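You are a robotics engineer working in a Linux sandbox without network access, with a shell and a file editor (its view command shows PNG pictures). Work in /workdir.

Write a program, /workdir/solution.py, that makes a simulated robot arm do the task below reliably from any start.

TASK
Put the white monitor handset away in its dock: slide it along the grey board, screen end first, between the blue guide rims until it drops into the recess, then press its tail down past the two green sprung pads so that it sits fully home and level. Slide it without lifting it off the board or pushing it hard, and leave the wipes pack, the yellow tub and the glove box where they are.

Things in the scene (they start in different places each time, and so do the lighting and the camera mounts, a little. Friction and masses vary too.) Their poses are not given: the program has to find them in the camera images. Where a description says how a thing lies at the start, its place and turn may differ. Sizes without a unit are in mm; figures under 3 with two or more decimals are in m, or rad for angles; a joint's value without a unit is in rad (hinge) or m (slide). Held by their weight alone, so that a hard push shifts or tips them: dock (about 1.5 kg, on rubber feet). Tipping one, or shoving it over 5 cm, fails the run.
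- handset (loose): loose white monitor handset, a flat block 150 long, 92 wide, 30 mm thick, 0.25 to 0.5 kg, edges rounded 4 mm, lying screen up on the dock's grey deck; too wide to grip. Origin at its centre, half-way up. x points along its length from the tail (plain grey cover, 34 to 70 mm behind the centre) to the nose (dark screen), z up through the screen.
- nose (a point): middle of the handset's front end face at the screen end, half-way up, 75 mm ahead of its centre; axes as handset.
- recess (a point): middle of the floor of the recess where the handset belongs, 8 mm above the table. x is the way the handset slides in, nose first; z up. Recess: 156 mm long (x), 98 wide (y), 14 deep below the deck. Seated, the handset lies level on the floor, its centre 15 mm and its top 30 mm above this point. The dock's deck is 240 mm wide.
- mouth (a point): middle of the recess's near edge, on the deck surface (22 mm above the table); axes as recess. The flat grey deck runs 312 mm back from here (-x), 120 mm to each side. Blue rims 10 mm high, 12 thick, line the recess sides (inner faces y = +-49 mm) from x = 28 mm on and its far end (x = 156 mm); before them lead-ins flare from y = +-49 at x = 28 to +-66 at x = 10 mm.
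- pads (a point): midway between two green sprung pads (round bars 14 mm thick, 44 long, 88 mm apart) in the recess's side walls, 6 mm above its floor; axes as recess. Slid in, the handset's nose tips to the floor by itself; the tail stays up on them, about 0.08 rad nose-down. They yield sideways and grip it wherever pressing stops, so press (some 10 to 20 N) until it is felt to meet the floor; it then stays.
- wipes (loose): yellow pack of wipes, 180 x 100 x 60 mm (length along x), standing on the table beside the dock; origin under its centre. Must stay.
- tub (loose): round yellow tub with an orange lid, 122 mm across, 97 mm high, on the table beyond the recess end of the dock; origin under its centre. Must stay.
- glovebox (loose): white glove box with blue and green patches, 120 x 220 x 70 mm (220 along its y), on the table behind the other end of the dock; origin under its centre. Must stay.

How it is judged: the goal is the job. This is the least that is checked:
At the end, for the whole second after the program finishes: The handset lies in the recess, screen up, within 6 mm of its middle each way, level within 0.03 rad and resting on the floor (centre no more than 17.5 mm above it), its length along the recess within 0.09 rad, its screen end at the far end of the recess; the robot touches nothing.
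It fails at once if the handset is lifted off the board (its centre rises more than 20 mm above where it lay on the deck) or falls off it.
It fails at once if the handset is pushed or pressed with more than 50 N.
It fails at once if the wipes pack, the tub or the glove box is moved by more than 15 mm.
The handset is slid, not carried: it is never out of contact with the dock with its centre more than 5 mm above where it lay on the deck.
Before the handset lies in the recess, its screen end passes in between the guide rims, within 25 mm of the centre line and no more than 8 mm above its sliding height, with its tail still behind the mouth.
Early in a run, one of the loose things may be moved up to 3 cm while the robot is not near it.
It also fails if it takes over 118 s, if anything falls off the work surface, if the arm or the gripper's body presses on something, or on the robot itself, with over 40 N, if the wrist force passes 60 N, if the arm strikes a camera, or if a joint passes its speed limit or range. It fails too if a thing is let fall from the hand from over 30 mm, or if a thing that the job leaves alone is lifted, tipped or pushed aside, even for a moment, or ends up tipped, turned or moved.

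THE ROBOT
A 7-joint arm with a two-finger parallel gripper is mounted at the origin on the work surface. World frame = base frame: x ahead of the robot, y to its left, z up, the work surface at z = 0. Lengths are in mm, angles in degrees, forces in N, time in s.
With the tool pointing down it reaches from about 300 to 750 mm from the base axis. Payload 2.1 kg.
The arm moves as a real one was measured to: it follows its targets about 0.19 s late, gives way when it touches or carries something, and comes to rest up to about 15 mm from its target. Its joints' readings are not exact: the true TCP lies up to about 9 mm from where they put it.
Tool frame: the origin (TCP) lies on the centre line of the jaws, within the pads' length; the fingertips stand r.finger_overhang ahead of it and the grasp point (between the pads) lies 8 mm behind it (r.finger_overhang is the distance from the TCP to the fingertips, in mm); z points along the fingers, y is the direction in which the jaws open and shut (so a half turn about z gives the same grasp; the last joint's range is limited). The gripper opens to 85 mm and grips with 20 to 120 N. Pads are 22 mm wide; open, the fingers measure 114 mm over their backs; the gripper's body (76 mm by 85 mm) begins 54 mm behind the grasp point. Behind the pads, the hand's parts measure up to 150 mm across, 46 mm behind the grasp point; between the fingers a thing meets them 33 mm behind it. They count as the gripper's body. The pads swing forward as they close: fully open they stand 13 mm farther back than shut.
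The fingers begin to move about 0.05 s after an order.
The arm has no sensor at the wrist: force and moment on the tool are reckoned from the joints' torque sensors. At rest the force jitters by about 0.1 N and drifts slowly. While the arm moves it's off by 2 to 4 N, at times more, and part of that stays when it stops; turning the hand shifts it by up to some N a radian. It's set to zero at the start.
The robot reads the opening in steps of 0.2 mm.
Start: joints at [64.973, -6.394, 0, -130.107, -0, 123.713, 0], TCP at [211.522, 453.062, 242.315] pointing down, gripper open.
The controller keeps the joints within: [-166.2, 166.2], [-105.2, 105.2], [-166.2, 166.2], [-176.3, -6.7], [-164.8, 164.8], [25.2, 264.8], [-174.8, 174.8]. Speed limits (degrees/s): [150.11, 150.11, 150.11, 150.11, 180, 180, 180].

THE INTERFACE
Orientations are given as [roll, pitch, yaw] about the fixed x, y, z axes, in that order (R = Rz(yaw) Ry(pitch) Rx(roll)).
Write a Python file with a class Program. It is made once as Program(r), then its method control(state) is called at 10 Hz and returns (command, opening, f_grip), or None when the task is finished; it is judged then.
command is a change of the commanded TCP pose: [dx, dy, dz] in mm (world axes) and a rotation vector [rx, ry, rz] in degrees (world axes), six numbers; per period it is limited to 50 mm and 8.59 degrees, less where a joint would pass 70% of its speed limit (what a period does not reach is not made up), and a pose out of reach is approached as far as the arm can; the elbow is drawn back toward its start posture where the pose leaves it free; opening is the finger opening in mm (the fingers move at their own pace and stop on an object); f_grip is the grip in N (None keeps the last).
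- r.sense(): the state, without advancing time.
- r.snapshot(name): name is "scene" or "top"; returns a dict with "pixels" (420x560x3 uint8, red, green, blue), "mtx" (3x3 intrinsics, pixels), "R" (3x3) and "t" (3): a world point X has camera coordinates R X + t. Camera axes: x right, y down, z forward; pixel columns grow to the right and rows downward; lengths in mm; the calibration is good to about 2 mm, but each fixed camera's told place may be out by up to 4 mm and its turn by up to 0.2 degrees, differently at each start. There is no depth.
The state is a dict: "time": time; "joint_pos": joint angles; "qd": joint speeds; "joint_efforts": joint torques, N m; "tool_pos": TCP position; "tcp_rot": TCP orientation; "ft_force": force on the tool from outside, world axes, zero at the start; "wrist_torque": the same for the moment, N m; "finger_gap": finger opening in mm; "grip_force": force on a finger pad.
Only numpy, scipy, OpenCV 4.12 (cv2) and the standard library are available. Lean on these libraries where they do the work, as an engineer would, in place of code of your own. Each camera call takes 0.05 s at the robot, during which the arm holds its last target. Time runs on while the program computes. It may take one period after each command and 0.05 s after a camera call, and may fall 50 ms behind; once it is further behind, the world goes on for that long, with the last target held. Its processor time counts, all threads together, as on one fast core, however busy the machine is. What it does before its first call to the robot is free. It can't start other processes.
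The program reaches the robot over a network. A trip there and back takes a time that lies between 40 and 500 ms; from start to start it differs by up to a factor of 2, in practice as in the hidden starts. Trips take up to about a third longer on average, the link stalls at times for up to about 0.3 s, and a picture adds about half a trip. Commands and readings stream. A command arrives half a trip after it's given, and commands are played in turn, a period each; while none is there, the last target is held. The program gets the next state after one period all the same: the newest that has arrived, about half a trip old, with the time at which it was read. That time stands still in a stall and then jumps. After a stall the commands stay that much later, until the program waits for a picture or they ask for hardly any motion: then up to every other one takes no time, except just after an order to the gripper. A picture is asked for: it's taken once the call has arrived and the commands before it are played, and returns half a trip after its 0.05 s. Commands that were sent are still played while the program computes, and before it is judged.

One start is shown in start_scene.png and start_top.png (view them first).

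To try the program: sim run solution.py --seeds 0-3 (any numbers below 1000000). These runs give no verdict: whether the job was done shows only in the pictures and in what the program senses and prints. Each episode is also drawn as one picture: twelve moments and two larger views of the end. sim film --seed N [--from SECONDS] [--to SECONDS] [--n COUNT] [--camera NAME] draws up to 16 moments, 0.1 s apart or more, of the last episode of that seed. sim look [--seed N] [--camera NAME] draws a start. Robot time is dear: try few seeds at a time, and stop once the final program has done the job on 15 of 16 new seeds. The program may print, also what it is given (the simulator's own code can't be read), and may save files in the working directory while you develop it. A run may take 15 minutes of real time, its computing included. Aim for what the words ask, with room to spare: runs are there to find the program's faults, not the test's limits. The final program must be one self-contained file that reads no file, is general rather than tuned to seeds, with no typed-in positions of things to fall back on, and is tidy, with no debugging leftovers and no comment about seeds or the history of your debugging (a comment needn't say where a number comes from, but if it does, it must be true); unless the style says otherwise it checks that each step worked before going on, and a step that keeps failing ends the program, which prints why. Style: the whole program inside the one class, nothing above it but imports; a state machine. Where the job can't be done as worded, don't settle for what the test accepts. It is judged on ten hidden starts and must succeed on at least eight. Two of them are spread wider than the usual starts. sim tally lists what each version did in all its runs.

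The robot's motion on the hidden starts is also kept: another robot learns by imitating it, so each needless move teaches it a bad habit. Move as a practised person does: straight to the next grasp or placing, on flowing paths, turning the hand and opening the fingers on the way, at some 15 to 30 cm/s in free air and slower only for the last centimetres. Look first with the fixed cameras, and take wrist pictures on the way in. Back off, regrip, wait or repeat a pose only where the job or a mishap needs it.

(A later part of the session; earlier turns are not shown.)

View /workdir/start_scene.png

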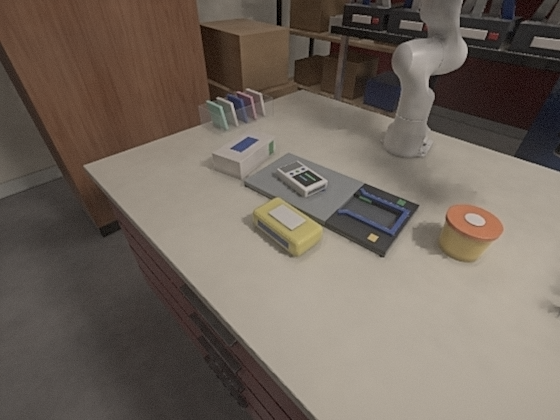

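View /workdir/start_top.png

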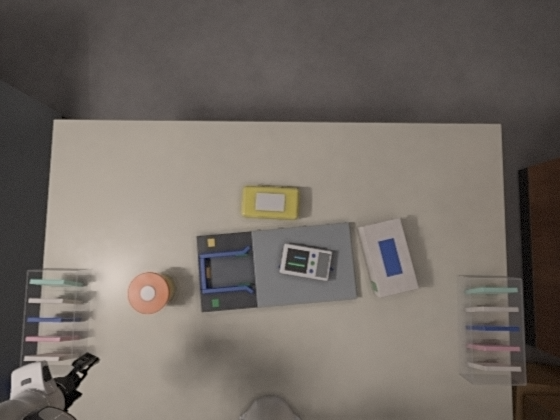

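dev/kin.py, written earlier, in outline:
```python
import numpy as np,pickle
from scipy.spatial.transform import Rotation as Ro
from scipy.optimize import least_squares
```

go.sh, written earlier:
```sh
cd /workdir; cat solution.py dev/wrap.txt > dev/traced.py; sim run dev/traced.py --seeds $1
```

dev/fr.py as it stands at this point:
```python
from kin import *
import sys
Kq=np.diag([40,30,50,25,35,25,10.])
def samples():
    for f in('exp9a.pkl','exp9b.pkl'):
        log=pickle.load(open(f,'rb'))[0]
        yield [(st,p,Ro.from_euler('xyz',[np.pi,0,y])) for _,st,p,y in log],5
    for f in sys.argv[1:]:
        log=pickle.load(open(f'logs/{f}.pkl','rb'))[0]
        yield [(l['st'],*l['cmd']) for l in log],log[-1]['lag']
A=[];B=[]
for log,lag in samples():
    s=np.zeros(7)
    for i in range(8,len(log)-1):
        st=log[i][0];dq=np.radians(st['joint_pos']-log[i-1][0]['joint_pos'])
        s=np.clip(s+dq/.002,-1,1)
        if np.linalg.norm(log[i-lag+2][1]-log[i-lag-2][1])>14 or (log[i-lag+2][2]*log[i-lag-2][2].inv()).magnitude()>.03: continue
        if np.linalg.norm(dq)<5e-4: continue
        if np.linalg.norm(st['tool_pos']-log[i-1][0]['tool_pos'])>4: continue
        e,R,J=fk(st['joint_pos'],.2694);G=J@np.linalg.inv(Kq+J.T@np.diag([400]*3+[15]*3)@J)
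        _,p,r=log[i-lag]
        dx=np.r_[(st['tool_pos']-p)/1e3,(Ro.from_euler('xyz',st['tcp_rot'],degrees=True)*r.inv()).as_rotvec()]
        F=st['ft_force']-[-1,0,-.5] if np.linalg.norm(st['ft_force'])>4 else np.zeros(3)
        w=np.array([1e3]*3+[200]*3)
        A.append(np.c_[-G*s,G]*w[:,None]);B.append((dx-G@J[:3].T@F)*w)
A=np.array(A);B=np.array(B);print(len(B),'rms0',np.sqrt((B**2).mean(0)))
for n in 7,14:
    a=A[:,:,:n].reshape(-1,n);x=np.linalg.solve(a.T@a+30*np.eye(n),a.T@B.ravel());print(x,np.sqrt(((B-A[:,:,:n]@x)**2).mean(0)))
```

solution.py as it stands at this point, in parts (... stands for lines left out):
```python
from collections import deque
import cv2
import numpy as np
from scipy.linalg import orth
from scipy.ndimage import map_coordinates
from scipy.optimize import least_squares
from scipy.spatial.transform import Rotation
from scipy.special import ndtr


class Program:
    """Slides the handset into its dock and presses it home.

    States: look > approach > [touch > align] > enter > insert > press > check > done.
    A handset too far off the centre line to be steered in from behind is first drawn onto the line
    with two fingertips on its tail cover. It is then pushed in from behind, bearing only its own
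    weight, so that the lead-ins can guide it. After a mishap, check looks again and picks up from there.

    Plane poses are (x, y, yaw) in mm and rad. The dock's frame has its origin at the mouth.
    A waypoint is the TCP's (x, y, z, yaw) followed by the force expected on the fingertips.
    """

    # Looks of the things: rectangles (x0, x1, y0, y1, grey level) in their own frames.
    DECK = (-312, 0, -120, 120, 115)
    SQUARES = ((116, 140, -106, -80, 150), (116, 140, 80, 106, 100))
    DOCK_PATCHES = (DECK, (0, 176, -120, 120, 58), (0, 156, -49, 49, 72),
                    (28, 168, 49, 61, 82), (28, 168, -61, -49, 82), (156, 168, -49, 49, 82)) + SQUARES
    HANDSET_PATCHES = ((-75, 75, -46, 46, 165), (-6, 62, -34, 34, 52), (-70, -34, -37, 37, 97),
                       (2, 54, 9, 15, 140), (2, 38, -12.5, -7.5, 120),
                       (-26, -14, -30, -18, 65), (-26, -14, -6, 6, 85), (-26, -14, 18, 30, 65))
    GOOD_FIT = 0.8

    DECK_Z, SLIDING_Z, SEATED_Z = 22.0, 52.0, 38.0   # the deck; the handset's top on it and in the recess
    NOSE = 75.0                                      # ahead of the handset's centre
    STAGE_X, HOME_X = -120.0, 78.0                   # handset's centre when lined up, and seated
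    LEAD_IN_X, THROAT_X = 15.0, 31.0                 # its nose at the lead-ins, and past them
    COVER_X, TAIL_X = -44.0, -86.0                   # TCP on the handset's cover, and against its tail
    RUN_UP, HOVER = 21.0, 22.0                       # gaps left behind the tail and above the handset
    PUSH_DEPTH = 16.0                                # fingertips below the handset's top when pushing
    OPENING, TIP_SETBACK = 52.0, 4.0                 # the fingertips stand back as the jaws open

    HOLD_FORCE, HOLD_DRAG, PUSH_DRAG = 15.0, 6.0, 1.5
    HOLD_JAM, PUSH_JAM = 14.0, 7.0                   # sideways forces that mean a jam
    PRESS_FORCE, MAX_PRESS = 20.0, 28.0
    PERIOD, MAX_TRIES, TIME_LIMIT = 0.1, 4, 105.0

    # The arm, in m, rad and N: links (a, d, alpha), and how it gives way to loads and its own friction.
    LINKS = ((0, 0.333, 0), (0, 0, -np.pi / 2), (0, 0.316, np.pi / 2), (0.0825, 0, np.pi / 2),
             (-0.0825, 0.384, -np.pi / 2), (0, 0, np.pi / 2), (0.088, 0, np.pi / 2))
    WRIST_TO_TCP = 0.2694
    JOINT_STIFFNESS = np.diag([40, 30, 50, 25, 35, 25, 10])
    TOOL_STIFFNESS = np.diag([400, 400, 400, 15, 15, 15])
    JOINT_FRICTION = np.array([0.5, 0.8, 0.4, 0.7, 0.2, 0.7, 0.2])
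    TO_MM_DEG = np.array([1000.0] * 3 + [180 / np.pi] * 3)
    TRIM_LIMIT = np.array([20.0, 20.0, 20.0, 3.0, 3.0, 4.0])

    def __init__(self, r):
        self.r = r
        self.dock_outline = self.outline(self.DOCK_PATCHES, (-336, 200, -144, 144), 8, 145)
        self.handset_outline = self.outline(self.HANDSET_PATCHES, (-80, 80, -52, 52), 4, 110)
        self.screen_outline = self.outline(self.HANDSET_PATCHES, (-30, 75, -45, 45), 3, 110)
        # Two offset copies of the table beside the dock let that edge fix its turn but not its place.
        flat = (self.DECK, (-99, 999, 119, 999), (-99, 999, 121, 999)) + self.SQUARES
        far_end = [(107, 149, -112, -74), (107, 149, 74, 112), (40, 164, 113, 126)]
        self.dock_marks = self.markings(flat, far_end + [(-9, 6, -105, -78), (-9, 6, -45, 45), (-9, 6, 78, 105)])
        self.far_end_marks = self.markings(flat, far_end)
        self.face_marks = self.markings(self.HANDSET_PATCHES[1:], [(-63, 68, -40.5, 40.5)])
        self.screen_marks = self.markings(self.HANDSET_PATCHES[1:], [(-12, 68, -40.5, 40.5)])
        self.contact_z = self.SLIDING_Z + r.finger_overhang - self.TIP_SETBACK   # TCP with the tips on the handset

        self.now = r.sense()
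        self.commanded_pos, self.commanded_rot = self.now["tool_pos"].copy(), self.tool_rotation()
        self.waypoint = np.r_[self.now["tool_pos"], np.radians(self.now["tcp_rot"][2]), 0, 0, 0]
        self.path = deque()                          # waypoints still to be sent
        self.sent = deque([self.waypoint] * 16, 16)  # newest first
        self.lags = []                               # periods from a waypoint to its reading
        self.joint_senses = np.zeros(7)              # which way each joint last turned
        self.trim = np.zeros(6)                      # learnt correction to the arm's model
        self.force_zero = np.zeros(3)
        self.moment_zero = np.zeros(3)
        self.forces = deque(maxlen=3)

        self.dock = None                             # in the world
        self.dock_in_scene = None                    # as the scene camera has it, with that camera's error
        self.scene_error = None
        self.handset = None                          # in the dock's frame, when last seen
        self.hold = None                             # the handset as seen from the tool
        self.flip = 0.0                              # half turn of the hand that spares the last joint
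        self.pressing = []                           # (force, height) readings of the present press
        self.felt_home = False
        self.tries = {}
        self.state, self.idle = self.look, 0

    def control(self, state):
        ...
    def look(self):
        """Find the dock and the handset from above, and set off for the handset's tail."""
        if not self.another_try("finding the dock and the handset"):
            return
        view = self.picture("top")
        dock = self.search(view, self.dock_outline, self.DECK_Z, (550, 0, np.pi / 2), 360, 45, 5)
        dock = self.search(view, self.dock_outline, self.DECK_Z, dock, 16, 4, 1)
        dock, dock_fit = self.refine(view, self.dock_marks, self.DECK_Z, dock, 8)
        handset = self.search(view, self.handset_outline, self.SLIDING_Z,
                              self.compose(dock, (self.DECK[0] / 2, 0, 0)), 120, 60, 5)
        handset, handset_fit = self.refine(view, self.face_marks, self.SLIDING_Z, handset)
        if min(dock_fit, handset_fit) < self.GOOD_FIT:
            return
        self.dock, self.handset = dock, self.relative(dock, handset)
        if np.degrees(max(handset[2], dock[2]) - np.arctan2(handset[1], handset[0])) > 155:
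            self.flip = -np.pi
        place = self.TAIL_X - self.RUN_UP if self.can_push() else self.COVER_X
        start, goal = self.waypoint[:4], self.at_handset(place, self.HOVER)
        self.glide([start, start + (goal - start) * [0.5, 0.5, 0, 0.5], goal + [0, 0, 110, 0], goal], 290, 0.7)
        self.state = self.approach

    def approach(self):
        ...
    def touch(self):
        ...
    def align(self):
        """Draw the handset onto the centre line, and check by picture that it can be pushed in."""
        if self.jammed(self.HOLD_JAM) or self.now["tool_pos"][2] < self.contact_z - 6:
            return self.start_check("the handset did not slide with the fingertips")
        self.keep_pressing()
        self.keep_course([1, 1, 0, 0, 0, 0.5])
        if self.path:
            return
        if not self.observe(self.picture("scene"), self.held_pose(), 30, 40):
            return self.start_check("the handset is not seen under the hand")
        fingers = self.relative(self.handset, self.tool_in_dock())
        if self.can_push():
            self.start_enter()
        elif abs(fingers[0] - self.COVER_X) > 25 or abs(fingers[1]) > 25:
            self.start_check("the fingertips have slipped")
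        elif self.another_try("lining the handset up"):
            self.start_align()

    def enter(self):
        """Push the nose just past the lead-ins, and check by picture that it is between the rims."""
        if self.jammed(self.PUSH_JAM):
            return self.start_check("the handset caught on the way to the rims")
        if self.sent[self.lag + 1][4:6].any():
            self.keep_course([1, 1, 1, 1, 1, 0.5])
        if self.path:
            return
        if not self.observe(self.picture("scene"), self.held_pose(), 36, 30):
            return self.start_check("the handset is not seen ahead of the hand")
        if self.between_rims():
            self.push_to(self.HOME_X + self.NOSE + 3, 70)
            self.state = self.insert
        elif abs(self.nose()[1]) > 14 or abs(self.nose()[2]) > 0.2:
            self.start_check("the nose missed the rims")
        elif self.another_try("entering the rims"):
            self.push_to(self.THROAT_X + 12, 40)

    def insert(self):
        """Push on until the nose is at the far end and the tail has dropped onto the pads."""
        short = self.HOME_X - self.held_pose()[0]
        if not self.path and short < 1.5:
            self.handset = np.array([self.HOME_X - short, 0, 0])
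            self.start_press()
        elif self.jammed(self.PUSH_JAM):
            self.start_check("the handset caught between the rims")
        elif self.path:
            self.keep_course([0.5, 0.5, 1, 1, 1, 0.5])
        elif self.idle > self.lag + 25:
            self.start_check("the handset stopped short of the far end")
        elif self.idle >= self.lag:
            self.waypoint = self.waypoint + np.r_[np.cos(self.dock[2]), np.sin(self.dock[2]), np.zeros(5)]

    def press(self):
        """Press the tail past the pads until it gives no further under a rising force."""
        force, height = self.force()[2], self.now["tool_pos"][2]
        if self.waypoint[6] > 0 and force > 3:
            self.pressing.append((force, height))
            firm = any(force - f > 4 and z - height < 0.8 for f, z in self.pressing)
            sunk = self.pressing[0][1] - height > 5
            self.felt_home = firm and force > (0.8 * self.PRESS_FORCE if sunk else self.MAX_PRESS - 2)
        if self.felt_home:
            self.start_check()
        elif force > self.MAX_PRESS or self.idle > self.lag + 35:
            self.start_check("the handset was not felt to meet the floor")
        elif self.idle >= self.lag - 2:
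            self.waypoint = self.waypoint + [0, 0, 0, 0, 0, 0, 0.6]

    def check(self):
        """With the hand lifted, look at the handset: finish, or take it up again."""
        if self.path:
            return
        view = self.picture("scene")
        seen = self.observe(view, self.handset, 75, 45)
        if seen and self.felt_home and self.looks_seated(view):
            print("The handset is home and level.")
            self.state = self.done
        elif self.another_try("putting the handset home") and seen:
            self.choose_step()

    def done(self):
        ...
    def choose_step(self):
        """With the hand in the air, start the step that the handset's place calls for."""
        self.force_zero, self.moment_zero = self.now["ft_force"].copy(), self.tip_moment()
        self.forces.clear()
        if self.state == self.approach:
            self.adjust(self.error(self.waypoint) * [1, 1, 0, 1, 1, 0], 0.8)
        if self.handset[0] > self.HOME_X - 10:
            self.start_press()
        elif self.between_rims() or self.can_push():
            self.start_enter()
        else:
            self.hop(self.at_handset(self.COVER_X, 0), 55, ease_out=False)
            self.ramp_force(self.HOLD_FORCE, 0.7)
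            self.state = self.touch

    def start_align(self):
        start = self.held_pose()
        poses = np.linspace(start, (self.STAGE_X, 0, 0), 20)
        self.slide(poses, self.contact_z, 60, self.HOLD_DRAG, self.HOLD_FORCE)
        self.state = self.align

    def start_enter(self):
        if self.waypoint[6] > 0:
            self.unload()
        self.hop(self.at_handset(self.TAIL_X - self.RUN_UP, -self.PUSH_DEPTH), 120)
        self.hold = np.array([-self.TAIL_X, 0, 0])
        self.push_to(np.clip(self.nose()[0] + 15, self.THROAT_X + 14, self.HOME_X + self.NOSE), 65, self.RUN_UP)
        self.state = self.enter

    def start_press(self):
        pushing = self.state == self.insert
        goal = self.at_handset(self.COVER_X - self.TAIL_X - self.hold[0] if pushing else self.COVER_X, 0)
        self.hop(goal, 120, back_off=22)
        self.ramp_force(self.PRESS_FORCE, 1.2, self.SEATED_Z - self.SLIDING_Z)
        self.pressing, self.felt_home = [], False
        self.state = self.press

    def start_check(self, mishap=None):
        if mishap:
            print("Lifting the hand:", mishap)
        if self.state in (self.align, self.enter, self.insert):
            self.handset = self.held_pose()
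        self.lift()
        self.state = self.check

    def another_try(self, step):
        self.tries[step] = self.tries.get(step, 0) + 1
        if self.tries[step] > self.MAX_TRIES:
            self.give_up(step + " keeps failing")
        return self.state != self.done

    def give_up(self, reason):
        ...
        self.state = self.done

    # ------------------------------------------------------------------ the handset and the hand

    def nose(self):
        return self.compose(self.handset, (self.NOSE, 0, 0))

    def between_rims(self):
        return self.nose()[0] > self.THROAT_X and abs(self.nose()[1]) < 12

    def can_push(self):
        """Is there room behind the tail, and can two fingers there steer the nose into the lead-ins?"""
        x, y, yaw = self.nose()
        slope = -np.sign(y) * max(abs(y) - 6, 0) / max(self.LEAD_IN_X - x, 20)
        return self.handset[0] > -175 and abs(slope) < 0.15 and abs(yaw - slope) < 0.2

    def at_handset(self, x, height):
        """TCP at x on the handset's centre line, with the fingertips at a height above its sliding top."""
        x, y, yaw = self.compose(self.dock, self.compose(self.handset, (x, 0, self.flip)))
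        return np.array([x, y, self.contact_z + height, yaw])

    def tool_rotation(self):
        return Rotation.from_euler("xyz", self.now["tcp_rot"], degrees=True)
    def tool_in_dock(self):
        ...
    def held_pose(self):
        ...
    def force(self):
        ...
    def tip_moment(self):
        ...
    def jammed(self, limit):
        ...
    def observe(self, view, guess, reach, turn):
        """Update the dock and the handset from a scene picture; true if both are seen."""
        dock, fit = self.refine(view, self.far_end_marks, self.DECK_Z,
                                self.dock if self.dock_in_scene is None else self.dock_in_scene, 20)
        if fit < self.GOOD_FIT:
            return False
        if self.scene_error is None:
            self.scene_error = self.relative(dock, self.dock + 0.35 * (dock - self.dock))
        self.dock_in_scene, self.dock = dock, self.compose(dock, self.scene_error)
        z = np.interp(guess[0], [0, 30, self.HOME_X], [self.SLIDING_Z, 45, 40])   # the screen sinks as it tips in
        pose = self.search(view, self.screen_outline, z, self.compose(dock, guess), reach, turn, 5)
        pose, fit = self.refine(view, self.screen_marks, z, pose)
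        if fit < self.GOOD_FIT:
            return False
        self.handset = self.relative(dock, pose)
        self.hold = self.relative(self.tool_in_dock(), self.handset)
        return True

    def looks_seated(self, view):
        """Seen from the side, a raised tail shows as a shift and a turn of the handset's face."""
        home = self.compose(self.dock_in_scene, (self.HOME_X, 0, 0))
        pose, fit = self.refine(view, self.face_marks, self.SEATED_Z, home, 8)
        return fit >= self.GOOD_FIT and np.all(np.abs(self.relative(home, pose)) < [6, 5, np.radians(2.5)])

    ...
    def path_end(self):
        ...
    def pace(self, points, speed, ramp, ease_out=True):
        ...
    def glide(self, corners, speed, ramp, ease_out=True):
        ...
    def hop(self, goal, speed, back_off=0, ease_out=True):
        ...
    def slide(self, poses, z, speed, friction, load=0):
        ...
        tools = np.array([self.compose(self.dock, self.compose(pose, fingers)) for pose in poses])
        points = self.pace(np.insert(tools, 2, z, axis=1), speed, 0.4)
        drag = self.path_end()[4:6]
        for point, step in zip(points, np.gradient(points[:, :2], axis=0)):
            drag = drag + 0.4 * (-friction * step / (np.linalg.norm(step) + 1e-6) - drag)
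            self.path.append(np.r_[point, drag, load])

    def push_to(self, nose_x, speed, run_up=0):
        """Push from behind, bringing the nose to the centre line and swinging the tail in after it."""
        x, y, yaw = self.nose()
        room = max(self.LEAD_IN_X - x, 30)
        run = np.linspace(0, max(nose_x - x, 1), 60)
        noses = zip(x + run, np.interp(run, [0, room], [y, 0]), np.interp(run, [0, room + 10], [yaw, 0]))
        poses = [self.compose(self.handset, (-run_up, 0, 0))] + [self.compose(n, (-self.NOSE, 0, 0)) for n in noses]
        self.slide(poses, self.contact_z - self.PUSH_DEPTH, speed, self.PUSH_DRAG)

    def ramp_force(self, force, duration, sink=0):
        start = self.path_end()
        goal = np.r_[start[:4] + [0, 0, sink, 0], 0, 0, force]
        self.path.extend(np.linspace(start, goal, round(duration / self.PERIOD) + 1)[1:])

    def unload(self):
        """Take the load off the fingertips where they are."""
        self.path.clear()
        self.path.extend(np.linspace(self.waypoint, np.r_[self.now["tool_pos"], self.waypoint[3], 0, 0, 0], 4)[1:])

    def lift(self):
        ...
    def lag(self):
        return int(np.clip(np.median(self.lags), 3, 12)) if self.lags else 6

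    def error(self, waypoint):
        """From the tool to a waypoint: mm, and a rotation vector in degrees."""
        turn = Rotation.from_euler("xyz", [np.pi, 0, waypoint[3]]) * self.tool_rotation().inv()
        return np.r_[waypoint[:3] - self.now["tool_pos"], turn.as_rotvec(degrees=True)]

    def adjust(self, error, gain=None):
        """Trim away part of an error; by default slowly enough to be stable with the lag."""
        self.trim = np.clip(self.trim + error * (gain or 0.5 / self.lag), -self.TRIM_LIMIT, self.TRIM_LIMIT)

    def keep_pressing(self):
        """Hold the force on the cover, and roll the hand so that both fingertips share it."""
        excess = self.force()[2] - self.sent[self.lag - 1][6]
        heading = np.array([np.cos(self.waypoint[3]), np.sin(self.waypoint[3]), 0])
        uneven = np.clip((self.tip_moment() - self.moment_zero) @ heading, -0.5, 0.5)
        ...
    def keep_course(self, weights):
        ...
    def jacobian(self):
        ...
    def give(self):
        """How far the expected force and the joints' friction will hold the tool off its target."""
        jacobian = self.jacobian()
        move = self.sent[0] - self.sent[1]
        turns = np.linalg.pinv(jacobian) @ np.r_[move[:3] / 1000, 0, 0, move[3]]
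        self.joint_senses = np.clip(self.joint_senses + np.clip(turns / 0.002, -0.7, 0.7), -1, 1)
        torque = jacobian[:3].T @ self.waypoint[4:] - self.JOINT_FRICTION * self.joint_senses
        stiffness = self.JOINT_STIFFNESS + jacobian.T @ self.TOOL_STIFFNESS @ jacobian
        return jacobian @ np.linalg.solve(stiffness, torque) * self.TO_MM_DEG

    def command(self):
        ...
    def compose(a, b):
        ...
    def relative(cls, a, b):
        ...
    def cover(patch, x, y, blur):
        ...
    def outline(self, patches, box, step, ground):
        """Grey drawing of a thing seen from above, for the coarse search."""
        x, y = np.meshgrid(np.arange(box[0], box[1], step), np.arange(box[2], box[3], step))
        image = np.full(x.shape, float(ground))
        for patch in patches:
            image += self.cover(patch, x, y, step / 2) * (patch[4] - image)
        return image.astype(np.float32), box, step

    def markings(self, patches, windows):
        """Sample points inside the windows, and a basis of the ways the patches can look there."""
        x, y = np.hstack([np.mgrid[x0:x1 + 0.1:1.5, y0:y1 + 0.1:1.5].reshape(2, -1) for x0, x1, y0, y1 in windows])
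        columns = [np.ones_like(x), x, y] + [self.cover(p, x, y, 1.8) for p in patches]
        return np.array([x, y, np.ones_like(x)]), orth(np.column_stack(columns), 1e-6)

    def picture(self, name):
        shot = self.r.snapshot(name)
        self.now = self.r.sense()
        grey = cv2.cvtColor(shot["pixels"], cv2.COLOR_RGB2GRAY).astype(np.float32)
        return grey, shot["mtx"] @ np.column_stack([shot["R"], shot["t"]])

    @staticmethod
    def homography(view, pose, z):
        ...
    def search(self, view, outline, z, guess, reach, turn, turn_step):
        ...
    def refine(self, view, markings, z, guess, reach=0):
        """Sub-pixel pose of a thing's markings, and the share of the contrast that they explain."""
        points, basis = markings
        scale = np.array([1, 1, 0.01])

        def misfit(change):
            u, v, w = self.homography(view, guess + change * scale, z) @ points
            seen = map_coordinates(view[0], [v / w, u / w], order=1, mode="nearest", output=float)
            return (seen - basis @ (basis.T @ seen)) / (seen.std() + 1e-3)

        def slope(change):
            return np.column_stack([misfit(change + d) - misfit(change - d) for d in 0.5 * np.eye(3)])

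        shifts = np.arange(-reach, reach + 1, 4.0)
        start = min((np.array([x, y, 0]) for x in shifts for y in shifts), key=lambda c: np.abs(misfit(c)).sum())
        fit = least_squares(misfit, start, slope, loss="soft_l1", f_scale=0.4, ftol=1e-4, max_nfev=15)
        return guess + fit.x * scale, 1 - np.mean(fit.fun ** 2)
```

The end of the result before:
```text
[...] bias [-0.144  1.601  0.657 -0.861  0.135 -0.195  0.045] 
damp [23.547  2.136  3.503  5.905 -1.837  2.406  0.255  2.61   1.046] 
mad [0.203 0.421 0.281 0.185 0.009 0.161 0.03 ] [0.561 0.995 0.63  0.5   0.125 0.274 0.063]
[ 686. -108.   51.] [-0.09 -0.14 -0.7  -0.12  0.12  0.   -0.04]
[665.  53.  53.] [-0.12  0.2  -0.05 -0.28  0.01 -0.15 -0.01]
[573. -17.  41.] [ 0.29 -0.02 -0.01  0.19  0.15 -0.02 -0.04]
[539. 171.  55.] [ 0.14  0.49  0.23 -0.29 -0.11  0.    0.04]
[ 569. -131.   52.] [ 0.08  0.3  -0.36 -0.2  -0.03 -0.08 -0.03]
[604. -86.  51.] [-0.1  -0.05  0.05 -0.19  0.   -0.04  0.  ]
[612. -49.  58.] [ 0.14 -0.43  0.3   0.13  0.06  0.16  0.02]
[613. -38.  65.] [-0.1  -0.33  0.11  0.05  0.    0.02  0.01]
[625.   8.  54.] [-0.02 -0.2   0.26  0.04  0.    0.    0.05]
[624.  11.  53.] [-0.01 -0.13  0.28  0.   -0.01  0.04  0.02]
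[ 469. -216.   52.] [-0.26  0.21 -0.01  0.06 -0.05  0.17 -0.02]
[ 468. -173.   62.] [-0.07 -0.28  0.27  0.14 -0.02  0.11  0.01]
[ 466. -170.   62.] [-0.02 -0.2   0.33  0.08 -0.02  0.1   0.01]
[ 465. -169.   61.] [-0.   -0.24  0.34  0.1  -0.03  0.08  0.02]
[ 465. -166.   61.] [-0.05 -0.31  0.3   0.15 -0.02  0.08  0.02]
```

```bash
cd /workdir/dev; cat > t3.py <<'E'
from kin import *
import sys
np.set_printoptions(precision=2,floatmode='fixed')
log,pics=pickle.load(open(f'logs/{sys.argv[1]}.pkl','rb'));lag=log[-1]['lag']
for i in range(int(sys.argv[2]),int(sys.argv[3])):
    st=log[i]['st'];e,R,J=fk(st['joint_pos'],.2694);Jp=np.linalg.pinv(J);l=log[i-lag];w=l['w'];Rm=Ro.from_euler('xyz',st['tcp_rot'],degrees=True);Rw=Ro.from_euler('xyz',[np.pi,0,w[3]])
    err=np.r_[(st['tool_pos']-w[:3])/1e3,(Rm*Rw.inv()).as_rotvec()];off=np.r_[(l['cmd'][0]-w[:3])/1e3,(l['cmd'][1]*Rw.inv()).as_rotvec()]
    K=np.diag([40,30,50,25,35,25,10.])+J.T@np.diag([400]*3+[15]*3)@J
    print(i,log[i]['s'],st['tool_pos'].round(),'qd',st['qd'][1::2],'errq',np.degrees(Jp@err)[1::2],'offq',np.degrees(Jp@off)[1::2],'tau',(K@Jp@(off-err))[1::2],err[:3]*1e3)
E
python3 t3.py 3 66 102
```

```text
66 enter [582.00 -98.00  61.00] qd [-2.84  0.52 -3.66] errq [-0.05  0.23 -0.51] offq [ 0.15  1.10 -1.93] tau [-0.15  0.53 -0.71] [-0.60 -3.38  1.19]
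67 enter [ 581.00 -103.00   66.00] qd [-8.16 -0.07 -7.07] errq [ 0.05  0.27 -0.48] offq [-0.37  0.56 -1.82] tau [-0.91  0.29 -0.81] [-1.28 -7.42  0.64]
68 enter [ 580.00 -109.00   73.00] qd [-9.51 -0.08 -7.37] errq [ 0.47  0.34 -0.05] offq [-0.95 -0.14 -1.55] tau [-2.20  0.01 -1.06] [-0.78 -8.86 -2.39]
69 enter [ 579.00 -121.00   81.00] qd [-6.72 -1.02 -1.70] errq [0.40 0.43 0.05] offq [-1.18 -0.54 -1.27] tau [-1.64 -1.03 -1.40] [  0.09 -11.51  -0.94]
70 enter [ 576.00 -135.00   84.00] qd [-0.81 -1.71 -0.01] errq [0.35 0.37 0.26] offq [-1.26 -0.69 -1.15] tau [-1.40 -1.41 -1.63] [  0.11 -13.37  -0.46]
71 enter [ 570.00 -147.00   82.00] qd [ 0.76 -4.42  0.85] errq [0.27 0.16 0.06] offq [-1.06 -0.80 -0.43] tau [-1.64 -0.49 -0.65] [ -2.87 -13.77  -1.39]
72 enter [ 564.00 -157.00   75.00] qd [ 6.17 -3.79  8.79] errq [ 0.11 -0.25  0.04] offq [-0.69 -0.82  0.31] tau [-1.62  0.56  0.29] [ -6.16 -13.26  -2.52]
73 enter [ 561.00 -163.00   66.00] qd [10.66 -1.57 11.89] errq [ 0.03 -0.52  0.16] offq [-0.31 -0.78  0.94] tau [-1.38  1.16  0.91] [ -7.30 -10.89  -3.36]
74 enter [ 559.00 -165.00   56.00] qd [12.21  0.09 11.15] errq [-0.12 -0.63  0.06] offq [-0.25 -0.73  0.94] tau [-1.18  1.32  1.07] [-7.47 -7.93 -2.74]
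75 enter [ 558.00 -165.00   46.00] qd [ 8.52 -0.15  7.40] errq [-0.18 -0.70 -0.06] offq [-0.24 -0.73  0.96] tau [-1.27  1.56  1.28] [-7.77 -5.54 -2.75]
76 enter [ 558.00 -163.00   41.00] qd [ 3.82 -0.15  3.31] errq [-0.21 -0.75 -0.13] offq [-0.24 -0.75  0.98] tau [-1.33  1.71  1.41] [-7.89 -3.81 -2.80]
77 enter [ 559.00 -161.00   39.00] qd [-0.24  0.01  0.53] errq [-0.11 -0.75 -0.02] offq [-0.25 -0.78  1.00] tau [-1.61  1.84  1.43] [-7.38 -1.72 -3.80]
78 enter [ 560.00 -159.00   39.00] qd [0.01 0.03 1.16] errq [-0.10 -0.75  0.07] offq [-0.29 -0.83  1.02] tau [-1.53  1.64  1.32] [-6.24  0.72 -3.77]
79 enter [ 561.00 -155.00   39.00] qd [0.26 0.11 0.85] errq [-0.06 -0.70  0.12] offq [-0.47 -1.00  1.05] tau [-1.71  1.45  1.23] [-5.25  2.50 -3.81]
80 enter [ 563.00 -150.00   39.00] qd [-0.70  0.07  0.04] errq [-0.01 -0.59  0.10] offq [-0.82 -1.29  1.07] tau [-2.16  1.21  1.16] [-4.47  3.11 -3.71]
81 enter [ 565.00 -144.00   40.00] qd [-0.93  0.06  0.17] errq [ 0.00 -0.47  0.03] offq [-1.19 -1.58  1.07] tau [-2.48  0.87  1.05] [-3.64  3.03 -3.11]
82 enter [ 566.00 -137.00   41.00] qd [-0.57 -0.40  0.06] errq [ 0.01 -0.35 -0.02] offq [-1.37 -1.71  1.05] tau [-2.49  0.53  0.93] [-2.88  2.88 -2.49]
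83 enter [ 567.00 -132.00   41.00] qd [-0.62 -0.61 -0.02] errq [ 0.09 -0.19 -0.11] offq [-1.37 -1.72  1.04] tau [-2.44  0.29  0.88] [-2.40  2.10 -2.42]
84 enter [ 569.00 -125.00   41.00] qd [-0.48 -1.21  0.35] errq [ 0.16 -0.06 -0.18] offq [-1.38 -1.73  1.03] tau [-2.40  0.08  0.83] [-1.80  2.33 -2.38]
85 enter [ 569.00 -119.00   41.00] qd [-0.92 -1.35  0.74] errq [ 0.21  0.02 -0.21] offq [-1.39 -1.68  1.02] tau [-2.52  0.14  0.86] [-1.42  2.26 -2.37]
86 enter [ 570.00 -113.00   41.00] qd [-1.17 -1.77  0.82] errq [ 0.25  0.09 -0.22] offq [-1.40 -1.65  1.02] tau [-2.62  0.17  0.88] [-1.25  1.23 -2.32]
87 enter [ 571.00 -105.00   41.00] qd [-1.22 -1.55  1.03] errq [ 0.23  0.08 -0.19] offq [-1.41 -1.62  1.02] tau [-2.62  0.21  0.88] [-0.81  2.93 -2.11]
88 enter [571.00 -99.00  41.00] qd [-1.15 -1.45  0.85] errq [ 0.22  0.10 -0.19] offq [-1.42 -1.61  1.02] tau [-2.63  0.20  0.88] [-0.65  2.42 -1.88]
89 enter [572.00 -93.00  42.00] qd [-1.17 -1.43  0.86] errq [ 0.20  0.11 -0.18] offq [-1.45 -1.62  1.04] tau [-2.62  0.18  0.87] [-0.54  1.89 -1.60]
90 enter [573.00 -86.00  42.00] qd [-0.87 -1.05  0.57] errq [ 0.16  0.10 -0.16] offq [-1.48 -1.63  1.06] tau [-2.59  0.15  0.87] [-0.31  2.43 -1.26]
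91 enter [573.00 -80.00  42.00] qd [-0.63 -1.46  0.48] errq [ 0.13  0.10 -0.16] offq [-1.51 -1.64  1.08] tau [-2.58  0.14  0.87] [-0.20  2.26 -0.97]
92 enter [573.00 -77.00  42.00] qd [-0.98 -1.41 -0.08] errq [ 0.01 -0.09 -0.17] offq [-1.54 -1.65  1.10] tau [-2.77  0.57  1.04] [-1.94 -1.85 -0.87]
93 enter [572.00 -77.00  42.00] qd [ 0.25 -0.12  0.22] errq [-0.04 -0.19 -0.14] offq [-1.57 -1.67  1.13] tau [-2.95  0.83  1.14] [-3.24 -7.41 -0.92]
94 enter [573.00 -69.00  42.00] qd [0.11 0.23 0.13] errq [-0.10 -0.30 -0.10] offq [-1.39 -1.36  0.89] tau [-2.91  1.25  1.14] [-3.44 -5.71 -0.93]
95 enter [573.00 -68.00  42.00] qd [0.21 0.24 0.17] errq [-0.15 -0.39 -0.06] offq [-1.17 -0.99  0.60] tau [-2.85  1.69  1.09] [ -4.40 -10.70  -0.93]
96 enter [573.00 -69.00  42.00] qd [-0.01 -0.02  0.16] errq [-0.18 -0.43 -0.04] offq [-1.01 -0.73  0.39] tau [-2.79  1.97  1.05] [ -4.98 -13.98  -0.89]
97 enter [574.00 -70.00  43.00] qd [-0.66 -0.29  1.38] errq [-0.21 -0.46  0.09] offq [-0.96 -0.64  0.35] tau [-2.63  1.92  0.91] [ -4.71 -15.56  -0.56]
98 enter [574.00 -70.00  43.00] qd [-0.71 -0.07 -0.06] errq [ 0.12  0.28 -0.19] offq [-1.52 -1.50  1.11] tau [-2.51  0.05  0.86] [1.20 0.31 0.36]
99 enter [575.00 -69.00  44.00] qd [ 0.04 -0.24 -0.27] errq [ 0.08  0.26 -0.18] offq [-1.46 -1.39  1.04] tau [-2.44  0.14  0.85] [ 1.17 -0.31  0.64]
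100 enter [575.00 -69.00  44.00] qd [ 0.15  0.06 -0.09] errq [ 0.07  0.23 -0.17] offq [-1.34 -1.17  0.86] tau [-2.44  0.40  0.83] [ 0.73 -2.92  0.61]
101 enter [575.00 -69.00  44.00] qd [-0.11 -0.08 -0.14] errq [ 0.06  0.20 -0.16] offq [-1.18 -0.87  0.62] tau [-2.42  0.71  0.78] [ 0.17 -6.53  0.60]
```

```bash
cd /workdir/dev; python3 - <<'E'
s=open('../solution.py').read()
def rep(a,b):
    global s
    assert s.count(a)==1,(s.count(a),a)
    s=s.replace(a,b)
def between(a,b,new):
    global s
    i=s.index(a);j=s.index(b,i);s=s[:i]+new+s[j:]
rep("""with two fingertips on its tail cover. It is then pushed in from behind, bearing only its own
    weight, so that the lead-ins can guide it. After a mishap, check looks again and picks up from there.""",
"""with two fingertips on its tail cover. It is then pushed in from behind, aimed by picture, since a
    corner that meets a lead-in can catch there. After a mishap, check looks again and picks up from there.""")
between("    DECK_Z, SLIDING_Z","    COVER_X,","""    DECK_Z, SLIDING_Z, SEATED_Z = 22.0, 52.0, 38.0   # the deck; the handset's top on it and in the recess
    MARK_RISE = 0.5                                  # of the screen and buttons above the handset's top
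    NOSE = 75.0                                      # ahead of the handset's centre
    STAGE_X, HOME_X = -135.0, 77.0                   # handset's centre when lined up, and pushed in
    AIM_X, CLOSE_X, THROAT_X, PAST_X = -2.0, 16.0, 24.0, 39.0   # its nose on the way through the lead-ins
""")
rep("HOLD_JAM, PUSH_JAM = 14.0, 7.0 ","HOLD_JAM, PUSH_JAM = 13.0, 5.0 ")
rep("    JOINT_FRICTION = np.array([0.5, 0.8, 0.4, 0.7, 0.2, 0.7, 0.2])\n","    JOINT_FRICTION = np.array([0.45, 0.9, 0.6, 0.85, 0.5, 0.85, 0.25])\n    SAG = np.array([0, 0, -2.3])\n")
rep("jacobian[:3].T @ self.waypoint[4:]","jacobian[:3].T @ (self.waypoint[4:] + self.SAG)")
rep("How far the expected force and the joints' friction","How far the expected force, sag and the joints' friction")
between("        # Two offset copies","        self.face_marks","""        # Two offset copies of the table beside the dock let that edge fix its turn but not its place.
        flat = (self.DECK, (-99, 999, 119, 999), (-99, 999, 121, 999)) + self.SQUARES
        squares, side = [(107, 149, -112, -74), (107, 149, 74, 112)], [(40, 164, 113, 126)]
        mouth = [(-9, 6, -105, -78), (-9, 6, -45, 45), (-9, 6, 78, 105)]
        self.square_marks = self.markings(self.SQUARES, squares)
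        self.far_end_marks = self.markings(flat, squares + side)
        self.dock_marks = self.markings(flat, squares + side + mouth)
""")
between("    def markings(","    def picture(",'''    def markings(self, patches, windows):
        """Sample points inside the windows, with bases for shading alone and for shading with the patches."""
        x, y = np.hstack([np.mgrid[x0:x1 + 0.1:1.5, y0:y1 + 0.1:1.5].reshape(2, -1) for x0, x1, y0, y1 in windows])
        points = np.array([x, y, np.ones_like(x)])
        looks = np.column_stack([points.T] + [self.cover(patch, x, y, 1.8) for patch in patches])
        return points, orth(points.T), orth(looks, 1e-6)

''')
rep("points, basis = markings","points, shading, looks = markings")
rep("return (seen - basis @ (basis.T @ seen)) / (seen.std() + 1e-3)","contrast = np.std(seen - shading @ (shading.T @ seen))\n            return (seen - looks @ (looks.T @ seen) + 1e-3) / (contrast + 1e-3)")
rep("GOOD_FIT = 0.8","GOOD_FIT = 0.75")
between("        dock, fit = self.refine(view, self.far_end_marks","        if self.scene_error is None","""        last = self.dock if self.dock_in_scene is None else self.dock_in_scene
        for dock_reach in (4, 20, 44):
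            dock, fit = self.refine(view, self.square_marks, self.DECK_Z, last, dock_reach)
            if fit >= self.GOOD_FIT:
                break
        else:
            return False
        dock, _ = self.refine(view, self.far_end_marks, self.DECK_Z, dock)
""")
rep("self.refine(view, self.screen_marks, z, pose)","self.refine(view, self.screen_marks, z + self.MARK_RISE, pose)")
rep("self.SEATED_Z, home, 8)","self.SEATED_Z + self.MARK_RISE, home, 8)")
rep("""        if self.state == self.approach:
            self.adjust(self.error(self.waypoint) * [1, 1, 0, 1, 1, 0], 0.8)
""","")
rep("""        elif self.another_try("lining the handset up"):
            self.start_align()""","""        elif self.another_try("lining the handset up"):
            self.take_up_error()
            self.start_align()""")
between("    def enter(self)","    def press(self)",'''    def enter(self):
        """Push the nose up to the lead-ins, aim it by picture, and check that it has passed them."""
        if self.jammed(self.PUSH_JAM):
            return self.start_check("the handset caught on the way to the rims")
        if self.sent[self.lag][4:6].any() and self.sent[self.lag][2] < self.contact_z - self.PUSH_DEPTH / 2:
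            self.keep_course([1, 1, 1, 1, 1, 0.5])
        if self.path:
            return
        if not self.observe(self.picture("scene"), self.held_pose(), 36, 30):
            return self.start_check("the handset is not seen ahead of the hand")
        self.take_up_error()
        x, y, yaw = self.nose()
        room = self.THROAT_X - x
        if self.between_rims():
            self.push_to(self.HOME_X + self.NOSE, 70, 40)
            self.state = self.insert
        elif not self.another_try("entering the rims", 3 * self.MAX_TRIES):
            return
        elif abs(y) < max(2.2, 1 + 0.08 * room) and abs(yaw) < 0.1:
            self.push_to(self.PAST_X, 45, room - 4, skew=0.04)
        elif room > 14 and abs(y) < 2 + 0.35 * room:
            self.push_to(self.CLOSE_X, 35, self.CLOSE_X - x, skew=0.04)
        else:
            self.start_check("the nose is too far off to pass the lead-ins")

    def insert(self):
        """Push on until the nose is at the far end and the tail has dropped onto the pads."""
        short = self.HOME_X - self.held_pose()[0]
        stopped = self.jammed(self.PUSH_JAM)
        if short < (5 if stopped else 2) and (stopped or not self.path):
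            self.path.clear()
            self.handset = np.array([self.HOME_X - short, 0, 0])
            self.start_press()
        elif stopped:
            self.start_check("the handset caught between the rims")
        elif self.path:
            self.keep_course([0.5, 0.5, 1, 1, 1, 0.5])
        elif self.idle > self.lag + 25:
            self.start_check("the handset stopped short of the far end")
        elif self.idle >= self.lag:
            self.waypoint = self.waypoint + np.r_[np.cos(self.dock[2]), np.sin(self.dock[2]), np.zeros(5)]

''')
between("    def start_align(self)","    def start_press(self)",'''    def start_align(self):
        """Head for the centre line, allowing for the handset turning a little less than the hand."""
        start = self.held_pose()
        lead = -0.25 * start[2] * (self.NOSE - self.COVER_X)
        poses = np.linspace(start, (np.clip(start[0] + 10, self.STAGE_X, self.STAGE_X + 15), lead, 0), 20)
        self.slide(poses, self.contact_z, 60, self.HOLD_DRAG, self.HOLD_FORCE)
        self.state = self.align

    def start_enter(self):
        if self.waypoint[6] > 0:
            self.unload()
        self.hop(self.at_handset(self.TAIL_X - self.RUN_UP, -self.PUSH_DEPTH), 120)
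        self.hold = np.array([-self.TAIL_X, 0, 0])
        x = self.nose()[0]
        goal = np.clip(x + 12, self.AIM_X, self.HOME_X + self.NOSE)
        self.push_to(goal, 65, goal - x, run_up=self.RUN_UP)
        self.state = self.enter

''')
rep("def another_try(self, step):","def another_try(self, step, limit=MAX_TRIES):")
rep("if self.tries[step] > self.MAX_TRIES:","if self.tries[step] > limit:")
between("    def between_rims","    def at_handset",'''    def between_rims(self):
        x, y, yaw = self.nose()
        return x - 46 * abs(yaw) > self.THROAT_X + 5 and abs(y) < 12

    def can_push(self):
        """Is there room behind the tail, and can two fingers there steer the nose between the rims?"""
        x, y, yaw = self.nose()
        room = self.THROAT_X - x
        return self.handset[0] > -175 and abs(y) < 0.16 * (room - 10) and abs(yaw + y / room) < 0.22

''')
between("    def push_to(","    def ramp_force",'''    def push_to(self, nose_x, speed, centre_in, skew=0, run_up=0):
        """Push from behind; over centre_in mm the nose comes to the centre line and the yaw within skew."""
        x, y, yaw = self.nose()
        run, span = np.linspace(0, max(nose_x - x, 1), 60), [0, max(centre_in, 6)]
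        noses = zip(x + run, np.interp(run, span, [y, 0]), np.interp(run, span, [yaw, np.clip(yaw, -skew, skew)]))
        poses = [self.compose(self.handset, (-run_up, 0, 0))] + [self.compose(n, (-self.NOSE, 0, 0)) for n in noses]
        self.slide(poses, self.contact_z - self.PUSH_DEPTH, speed, self.PUSH_DRAG)

''')
rep("""self.waypoint[3], 0, 0, 0], 4)[1:])
""","""self.waypoint[3], 0, 0, 0], 4)[1:])
        self.trim = np.zeros(6)
""")
rep('''    def adjust(self, error, gain=None):
        """Trim away part of an error; by default slowly enough to be stable with the lag."""
        self.trim = np.clip(self.trim + error * (gain or 0.5 / self.lag), -self.TRIM_LIMIT, self.TRIM_LIMIT)
''','''    def adjust(self, error):
        """Trim an error away, slowly enough to be stable with the lag."""
        self.trim = np.clip(self.trim + error * 0.5 / self.lag, -self.TRIM_LIMIT, self.TRIM_LIMIT)

    def take_up_error(self):
        """At rest: go on from where the tool really is, without a step in its target."""
        error = self.error(self.waypoint) * [1, 1, 0, 0, 0, 1]
        self.trim = self.trim + error
        self.waypoint = self.waypoint - np.r_[error[:3], np.radians(error[5]), 0, 0, 0]
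        self.sent.extendleft([self.waypoint] * self.sent.maxlen)
''')
rep("        if self.state in (self.align, self.enter, self.insert):","        if self.state in (self.align, self.enter, self.insert):")
open('../solution.py','w').write(s)
w=open('wrap.txt').read()
w=w.replace("        if m is s.dock_marks or","        if m is s.square_marks: s._q=c\n        elif m is s.dock_marks or").replace("round(s._c,2),ex","round(s._c,2),round(getattr(s,'_q',0),2),'nose',s.compose(q,(75,0,0))[:2],ex")
open('wrap.txt','w').write(w)
E
cat > t4.py <<'E'
import sys;sys.path.insert(0,'..')
from solution import *
import pickle,time
np.set_printoptions(precision=1,suppress=True)
class R:
    finger_overhang=11
    sense=staticmethod(lambda:log[0]['st'])
    snapshot=staticmethod(lambda n:d)
for f in sys.argv[1:]:
    log,pics=pickle.load(open(f'logs/{f}.pkl','rb'));b=Program(R);d=pics[0][2];b.look();print(f,b.dock,b.handset)
    for n,st,d in pics[1:]:
        t=time.process_time();v=b.picture(n);ok=b.observe(v,b.handset,110,45)
        print('  ',ok,b.dock_in_scene[:2],round(np.degrees(b.dock_in_scene[2]),2),round(b.refine(v,b.square_marks,22,b.dock_in_scene)[1],2),b.nose()[:2],round(np.degrees(b.handset[2]),1),round(time.process_time()-t,2))
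E
OMP_NUM_THREADS=1 python3 t4.py 1 2 3 4 5
```

```text
1 [663.7  78.2   1.7] [-150.9   31.6    0.3]
   True [654.8  79.9] 96.45 0.83 [-79.5  50.8] 16.8 0.12
   True [654.9  79.8] 96.49 0.84 [-42.1   1.2] 2.2 0.11
   True [654.8  79.8] 96.44 0.83 [52.7  1.7] -0.8 0.11
   True [654.8  79.9] 96.47 0.84 [156.7 -12.1] -0.1 0.1
2 [529.5 201.4   1.8] [-175.    -0.5   -0.1]
   True [533.7 196.7] 100.74 0.8 [-99.8  -8.8] -4.2 0.14
   False [533.9 196.6] 100.79 0.8 [-99.8  -8.8] -4.2 0.16
   False [533.4 197.4] 100.59 0.8 [-99.8  -8.8] -4.2 0.14
3 [604.   60.8   1.4] [-144.7   32.8    0.2]
   True [592.9  58.4] 78.91 0.87 [-73.4  42.9] 9.2 0.09
   True [593.   58.5] 78.92 0.86 [-39.6  -4.2] 1.2 0.09
   True [594.5  62.3] 78.98 0.86 [25.  -2.9] -0.6 0.1
   True [595.9  67. ] 79.14 0.86 [25.5 -2.9] -1.3 0.09
   True [596.2  68.6] 79.21 0.86 [25.8 -2.7] -1.4 0.1
   True [597.3  72.4] 79.33 0.85 [26.2 -2.7] -1.8 0.09
   True [598.2  75.5] 79.43 0.86 [26.1 -2.5] -2.0 0.1
4 [634.6  93.7   1.4] [-158.1   20.    -0.3]
   True [628.6  97.1] 80.79 0.86 [-84.9  -7.1] -18.3 0.12
   True [628.6  97.1] 80.81 0.87 [-49.8 -18. ] -6.1 0.11
   True [628.6  97.2] 80.8 0.86 [-45.4 -14.3] -3.5 0.11
   True [633.  109.2] 81.1 0.86 [26.9 -4.1] -0.8 0.12
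   True [634.3 114.9] 81.26 0.88 [28. -4.] -1.5 0.08
   True [634.5 117.3] 81.32 0.86 [27.6 -4.5] -1.8 0.08
   True [635.9 122.4] 81.51 0.89 [28.5 -4. ] -2.1 0.11
   True [644.3 156.4] 83.66 0.77 [29.7 -3.1] -3.1 0.44
   True [644.9 161.3] 83.69 0.79 [29.8 -3.3] -3.5 0.16
   True [645.4 166.2] 83.69 0.8 [29.7 -3.5] -3.4 0.17
5 [468.6 -24.3   1.6] [-188.3   -0.6   -0.2]
   True [467.3 -20.2] 91.93 0.89 [-116.2  -21.3] -13.7 0.11
   True [467.3 -20.3] 91.94 0.89 [-49.6 -22.4] -7.4 0.11
   True [467.3 -20.3] 91.95 0.89 [-49.4 -22. ] -7.8 0.12
   True [467.4 -20.3] 91.95 0.89 [-47.2  -5.6] -2.6 0.1
   True [467.7 -18. ] 92.06 0.88 [27.  -3.5] -2.5 0.12
   True [468.1 -15.7] 92.19 0.89 [26.6 -3.1] -1.8 0.11
   True [468.2 -14.1] 92.2 0.89 [28.  -3.3] -2.7 0.12
   True [468.2 -14.1] 92.2 0.88 [27.6 -3.3] -2.5 0.1
   True [468.3 -12.3] 92.23 0.88 [28.2 -3.7] -3.6 0.09
   True [468.4 -12.3] 92.25 0.88 [27.7 -3.4] -3.0 0.1
   True [468.7 -10.8] 92.36 0.89 [28.6 -3.3] -3.7 0.1
   True [468.7 -10.9] 92.39 0.88 [28.3 -3.2] -3.4 0.09
   True [468.7  -9.1] 92.39 0.9 [28.9 -3.8] -4.4 0.09
```

```bash
cd /workdir/dev; python3 - <<'E'
s=open('../solution.py').read()
def rep(a,b):
    global s
    assert s.count(a)==1,(s.count(a),a)
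    s=s.replace(a,b)
rep("    GOOD_FIT = 0.75\n","    DOCK_FIT, HANDSET_FIT = 0.6, 0.82                # least share of the contrast that a fit must explain\n")
rep("min(dock_fit, handset_fit) < self.GOOD_FIT","dock_fit < self.DOCK_FIT or handset_fit < self.HANDSET_FIT")
rep("            if fit >= self.GOOD_FIT:","            if fit >= self.DOCK_FIT:")
s=s.replace("GOOD_FIT","HANDSET_FIT")
rep("self.dock, self.handset = dock, self.relative(dock, handset)","self.dock, self.first_dock, self.handset = dock, dock, self.relative(dock, handset)")
rep("        self.dock = None                             # in the world\n","        self.dock = self.first_dock = None           # in the world\n")
rep("""        elif self.another_try("putting the handset home") and seen:""","""        elif np.linalg.norm(self.dock[:2] - self.first_dock[:2]) > 35:
            self.give_up("the dock is being shoved along the table")
        elif self.another_try("putting the handset home") and seen:""")
open('../solution.py','w').write(s)
E
sh go.sh 0,2,3 || sh go.sh 2-3
```

```text
seed 0: ran (18.56 s)
  peaks (forces smoothed over 0.04 s; joint_speed as a share of its limit): {'wrist_N': 21.66, 'joint_speed': 0.33}
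  printed:
      t=0.2 look handset [-144.7   32.8] 8.7 0.99 | dock [604.   60.8] 79.4 0.91 0 nose [-70.6  44.1] 
      t=3.7 approach handset [-147.5   30.9] 9.1 0.96 | dock [592.9  58.4] 78.9 0.91 0.87 nose [-73.4  42.9] 
      t=6.5 align handset [-130.4   -8.1] 1.3 0.97 | dock [592.9  58.4] 78.9 0.91 0.86 nose [-55.4  -6.4] expected [-130.1  -11.4] 0.2
      t=9.8 enter handset [-69.9  -0.4] -0.2 0.97 | dock [593.   58.4] 78.9 0.91 0.87 nose [ 5.1 -0.7] expected [-73.6   1.1] 0.1
      t=11.3 enter handset [-37.1   1.9] -0.2 0.97 | dock [593.   58.4] 78.9 0.91 0.86 nose [37.9  1.6] expected [-37.3   1.4] -0.2
      pressed z=-14.2 F=[-3.4 -0.9 16.1] lag=5
      t=17.2 check handset [78.8  0.2] 0.2 0.98 | dock [593.   58.5] 78.9 0.91 0.87 nose [153.8   0.4] expected [118.    0.6] -0.3
      t=17.2 check handset [77.4  1.6] 0.4 0.97 | dock [593.   58.5] 78.9 0.91 0.87 nose [152.4   2.1] expected [78.8  0.2] 0.2
    The handset is home and level.
      log /workdir/dev/logs/6.pkl
seed 2: ran (18.92 s, 0.07 s of it while the program computed)
  peaks (forces smoothed over 0.04 s; joint_speed as a share of its limit): {'wrist_N': 22.18, 'joint_speed': 0.27}
  printed:
      t=0.2 look handset [-158.1   20. ] -18.2 0.98 | dock [634.6  93.7] 81.1 0.91 0 nose [-86.9  -3.5] 
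      t=3.6 approach handset [-156.1   16.4] -18.3 0.96 | dock [628.6  97.1] 80.8 0.93 0.86 nose [-84.9  -7.1] 
      t=6.6 align handset [-136.1    0.7] -2.0 0.96 | dock [628.7  97.1] 80.8 0.93 0.86 nose [-61.1  -1.9] expected [-132.1    5.2] -0.3
      t=10.0 enter handset [-67.2  -1.3] -0.0 0.96 | dock [628.6  97.2] 80.8 0.93 0.86 nose [ 7.8 -1.3] expected [-73.1  -1.9] 0.1
      t=11.4 enter handset [-34.8   1.3] 0.1 0.98 | dock [628.8  97.2] 80.8 0.94 0.89 nose [40.2  1.4] expected [-36.8   0.9] -0.0
      pressed z=-14.6 F=[-5.3  0.2 17.9] lag=5
      t=17.5 check handset [78.3 -1.2] 0.0 0.96 | dock [628.6  97.2] 80.8 0.92 0.86 nose [153.3  -1.2] expected [117.6   4.6] -0.1
      t=17.5 check handset [77.4  0.3] 0.3 0.96 | dock [628.6  97.2] 80.8 0.92 0.86 nose [152.4   0.7] expected [78.3 -1.2] 0.0
    The handset is home and level.
      log /workdir/dev/logs/7.pkl
seed 3: ran (24.26 s)
  peaks (forces smoothed over 0.04 s; joint_speed as a share of its limit): {'wrist_N': 21.3, 'joint_speed': 0.37}
  printed:
      t=0.3 look handset [-188.3   -0.6] -14.1 0.99 | dock [468.6 -24.3] 92.3 0.88 0 nose [-115.6  -18.9] 
      t=4.2 approach handset [-189.    -3.6] -13.7 0.94 | dock [467.3 -20.2] 91.9 0.92 0.89 nose [-116.2  -21.4] 
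      t=7.5 align handset [-141.4   -5.2] -10.5 0.95 | dock [467.4 -20.3] 92.0 0.92 0.89 nose [-67.7 -18.9] expected [-131.3    2.2] -0.2
      t=8.7 align handset [-139.6   -4.5] -10.8 0.93 | dock [467.3 -20.3] 91.9 0.92 0.89 nose [-66.  -18.6] expected [-134.1    2.5] -0.4
      t=10.0 align handset [-139.1   -3.5] -11.1 0.87 | dock [467.4 -20.4] 92.0 0.92 0.89 nose [-65.5 -17.9] expected [-130.5    5. ] -0.2
      t=11.2 align handset [-130.8    6.4] -3.2 0.85 | dock [467.4 -20.3] 91.9 0.92 0.89 nose [-55.9   2.3] expected [-129.3    7.2] -0.9
      t=15.0 enter handset [-71.1  -0.9] -0.4 0.95 | dock [467.3 -20.3] 91.9 0.92 0.89 nose [ 3.9 -1.4] expected [-73.5  -0.3] 0.0
      t=16.6 enter handset [-37.    1.5] -0.2 0.95 | dock [467.4 -20.3] 92.0 0.92 0.89 nose [38.   1.2] expected [-36.7   1.2] -0.4
      pressed z=-14.5 F=[-4.5 -0.1 16. ] lag=6
      t=22.8 check handset [77.7 -1.5] -0.3 0.96 | dock [467.5 -20.3] 92.0 0.93 0.89 nose [152.7  -1.9] expected [114.7   1.5] -0.5
      t=22.8 check handset [76.6  0.9] -0.1 0.96 | dock [467.5 -20.3] 92.0 0.93 0.89 nose [151.6   0.8] expected [77.7 -1.5] -0.3
    The handset is home and level.
      log /workdir/dev/logs/8.pkl
seed 0 drawn, picture: /workdir/pics/film_13_0.png
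seed 2 drawn, picture: /workdir/pics/film_13_2.png
seed 3 drawn, picture: /workdir/pics/film_13_3.png
3 run
```

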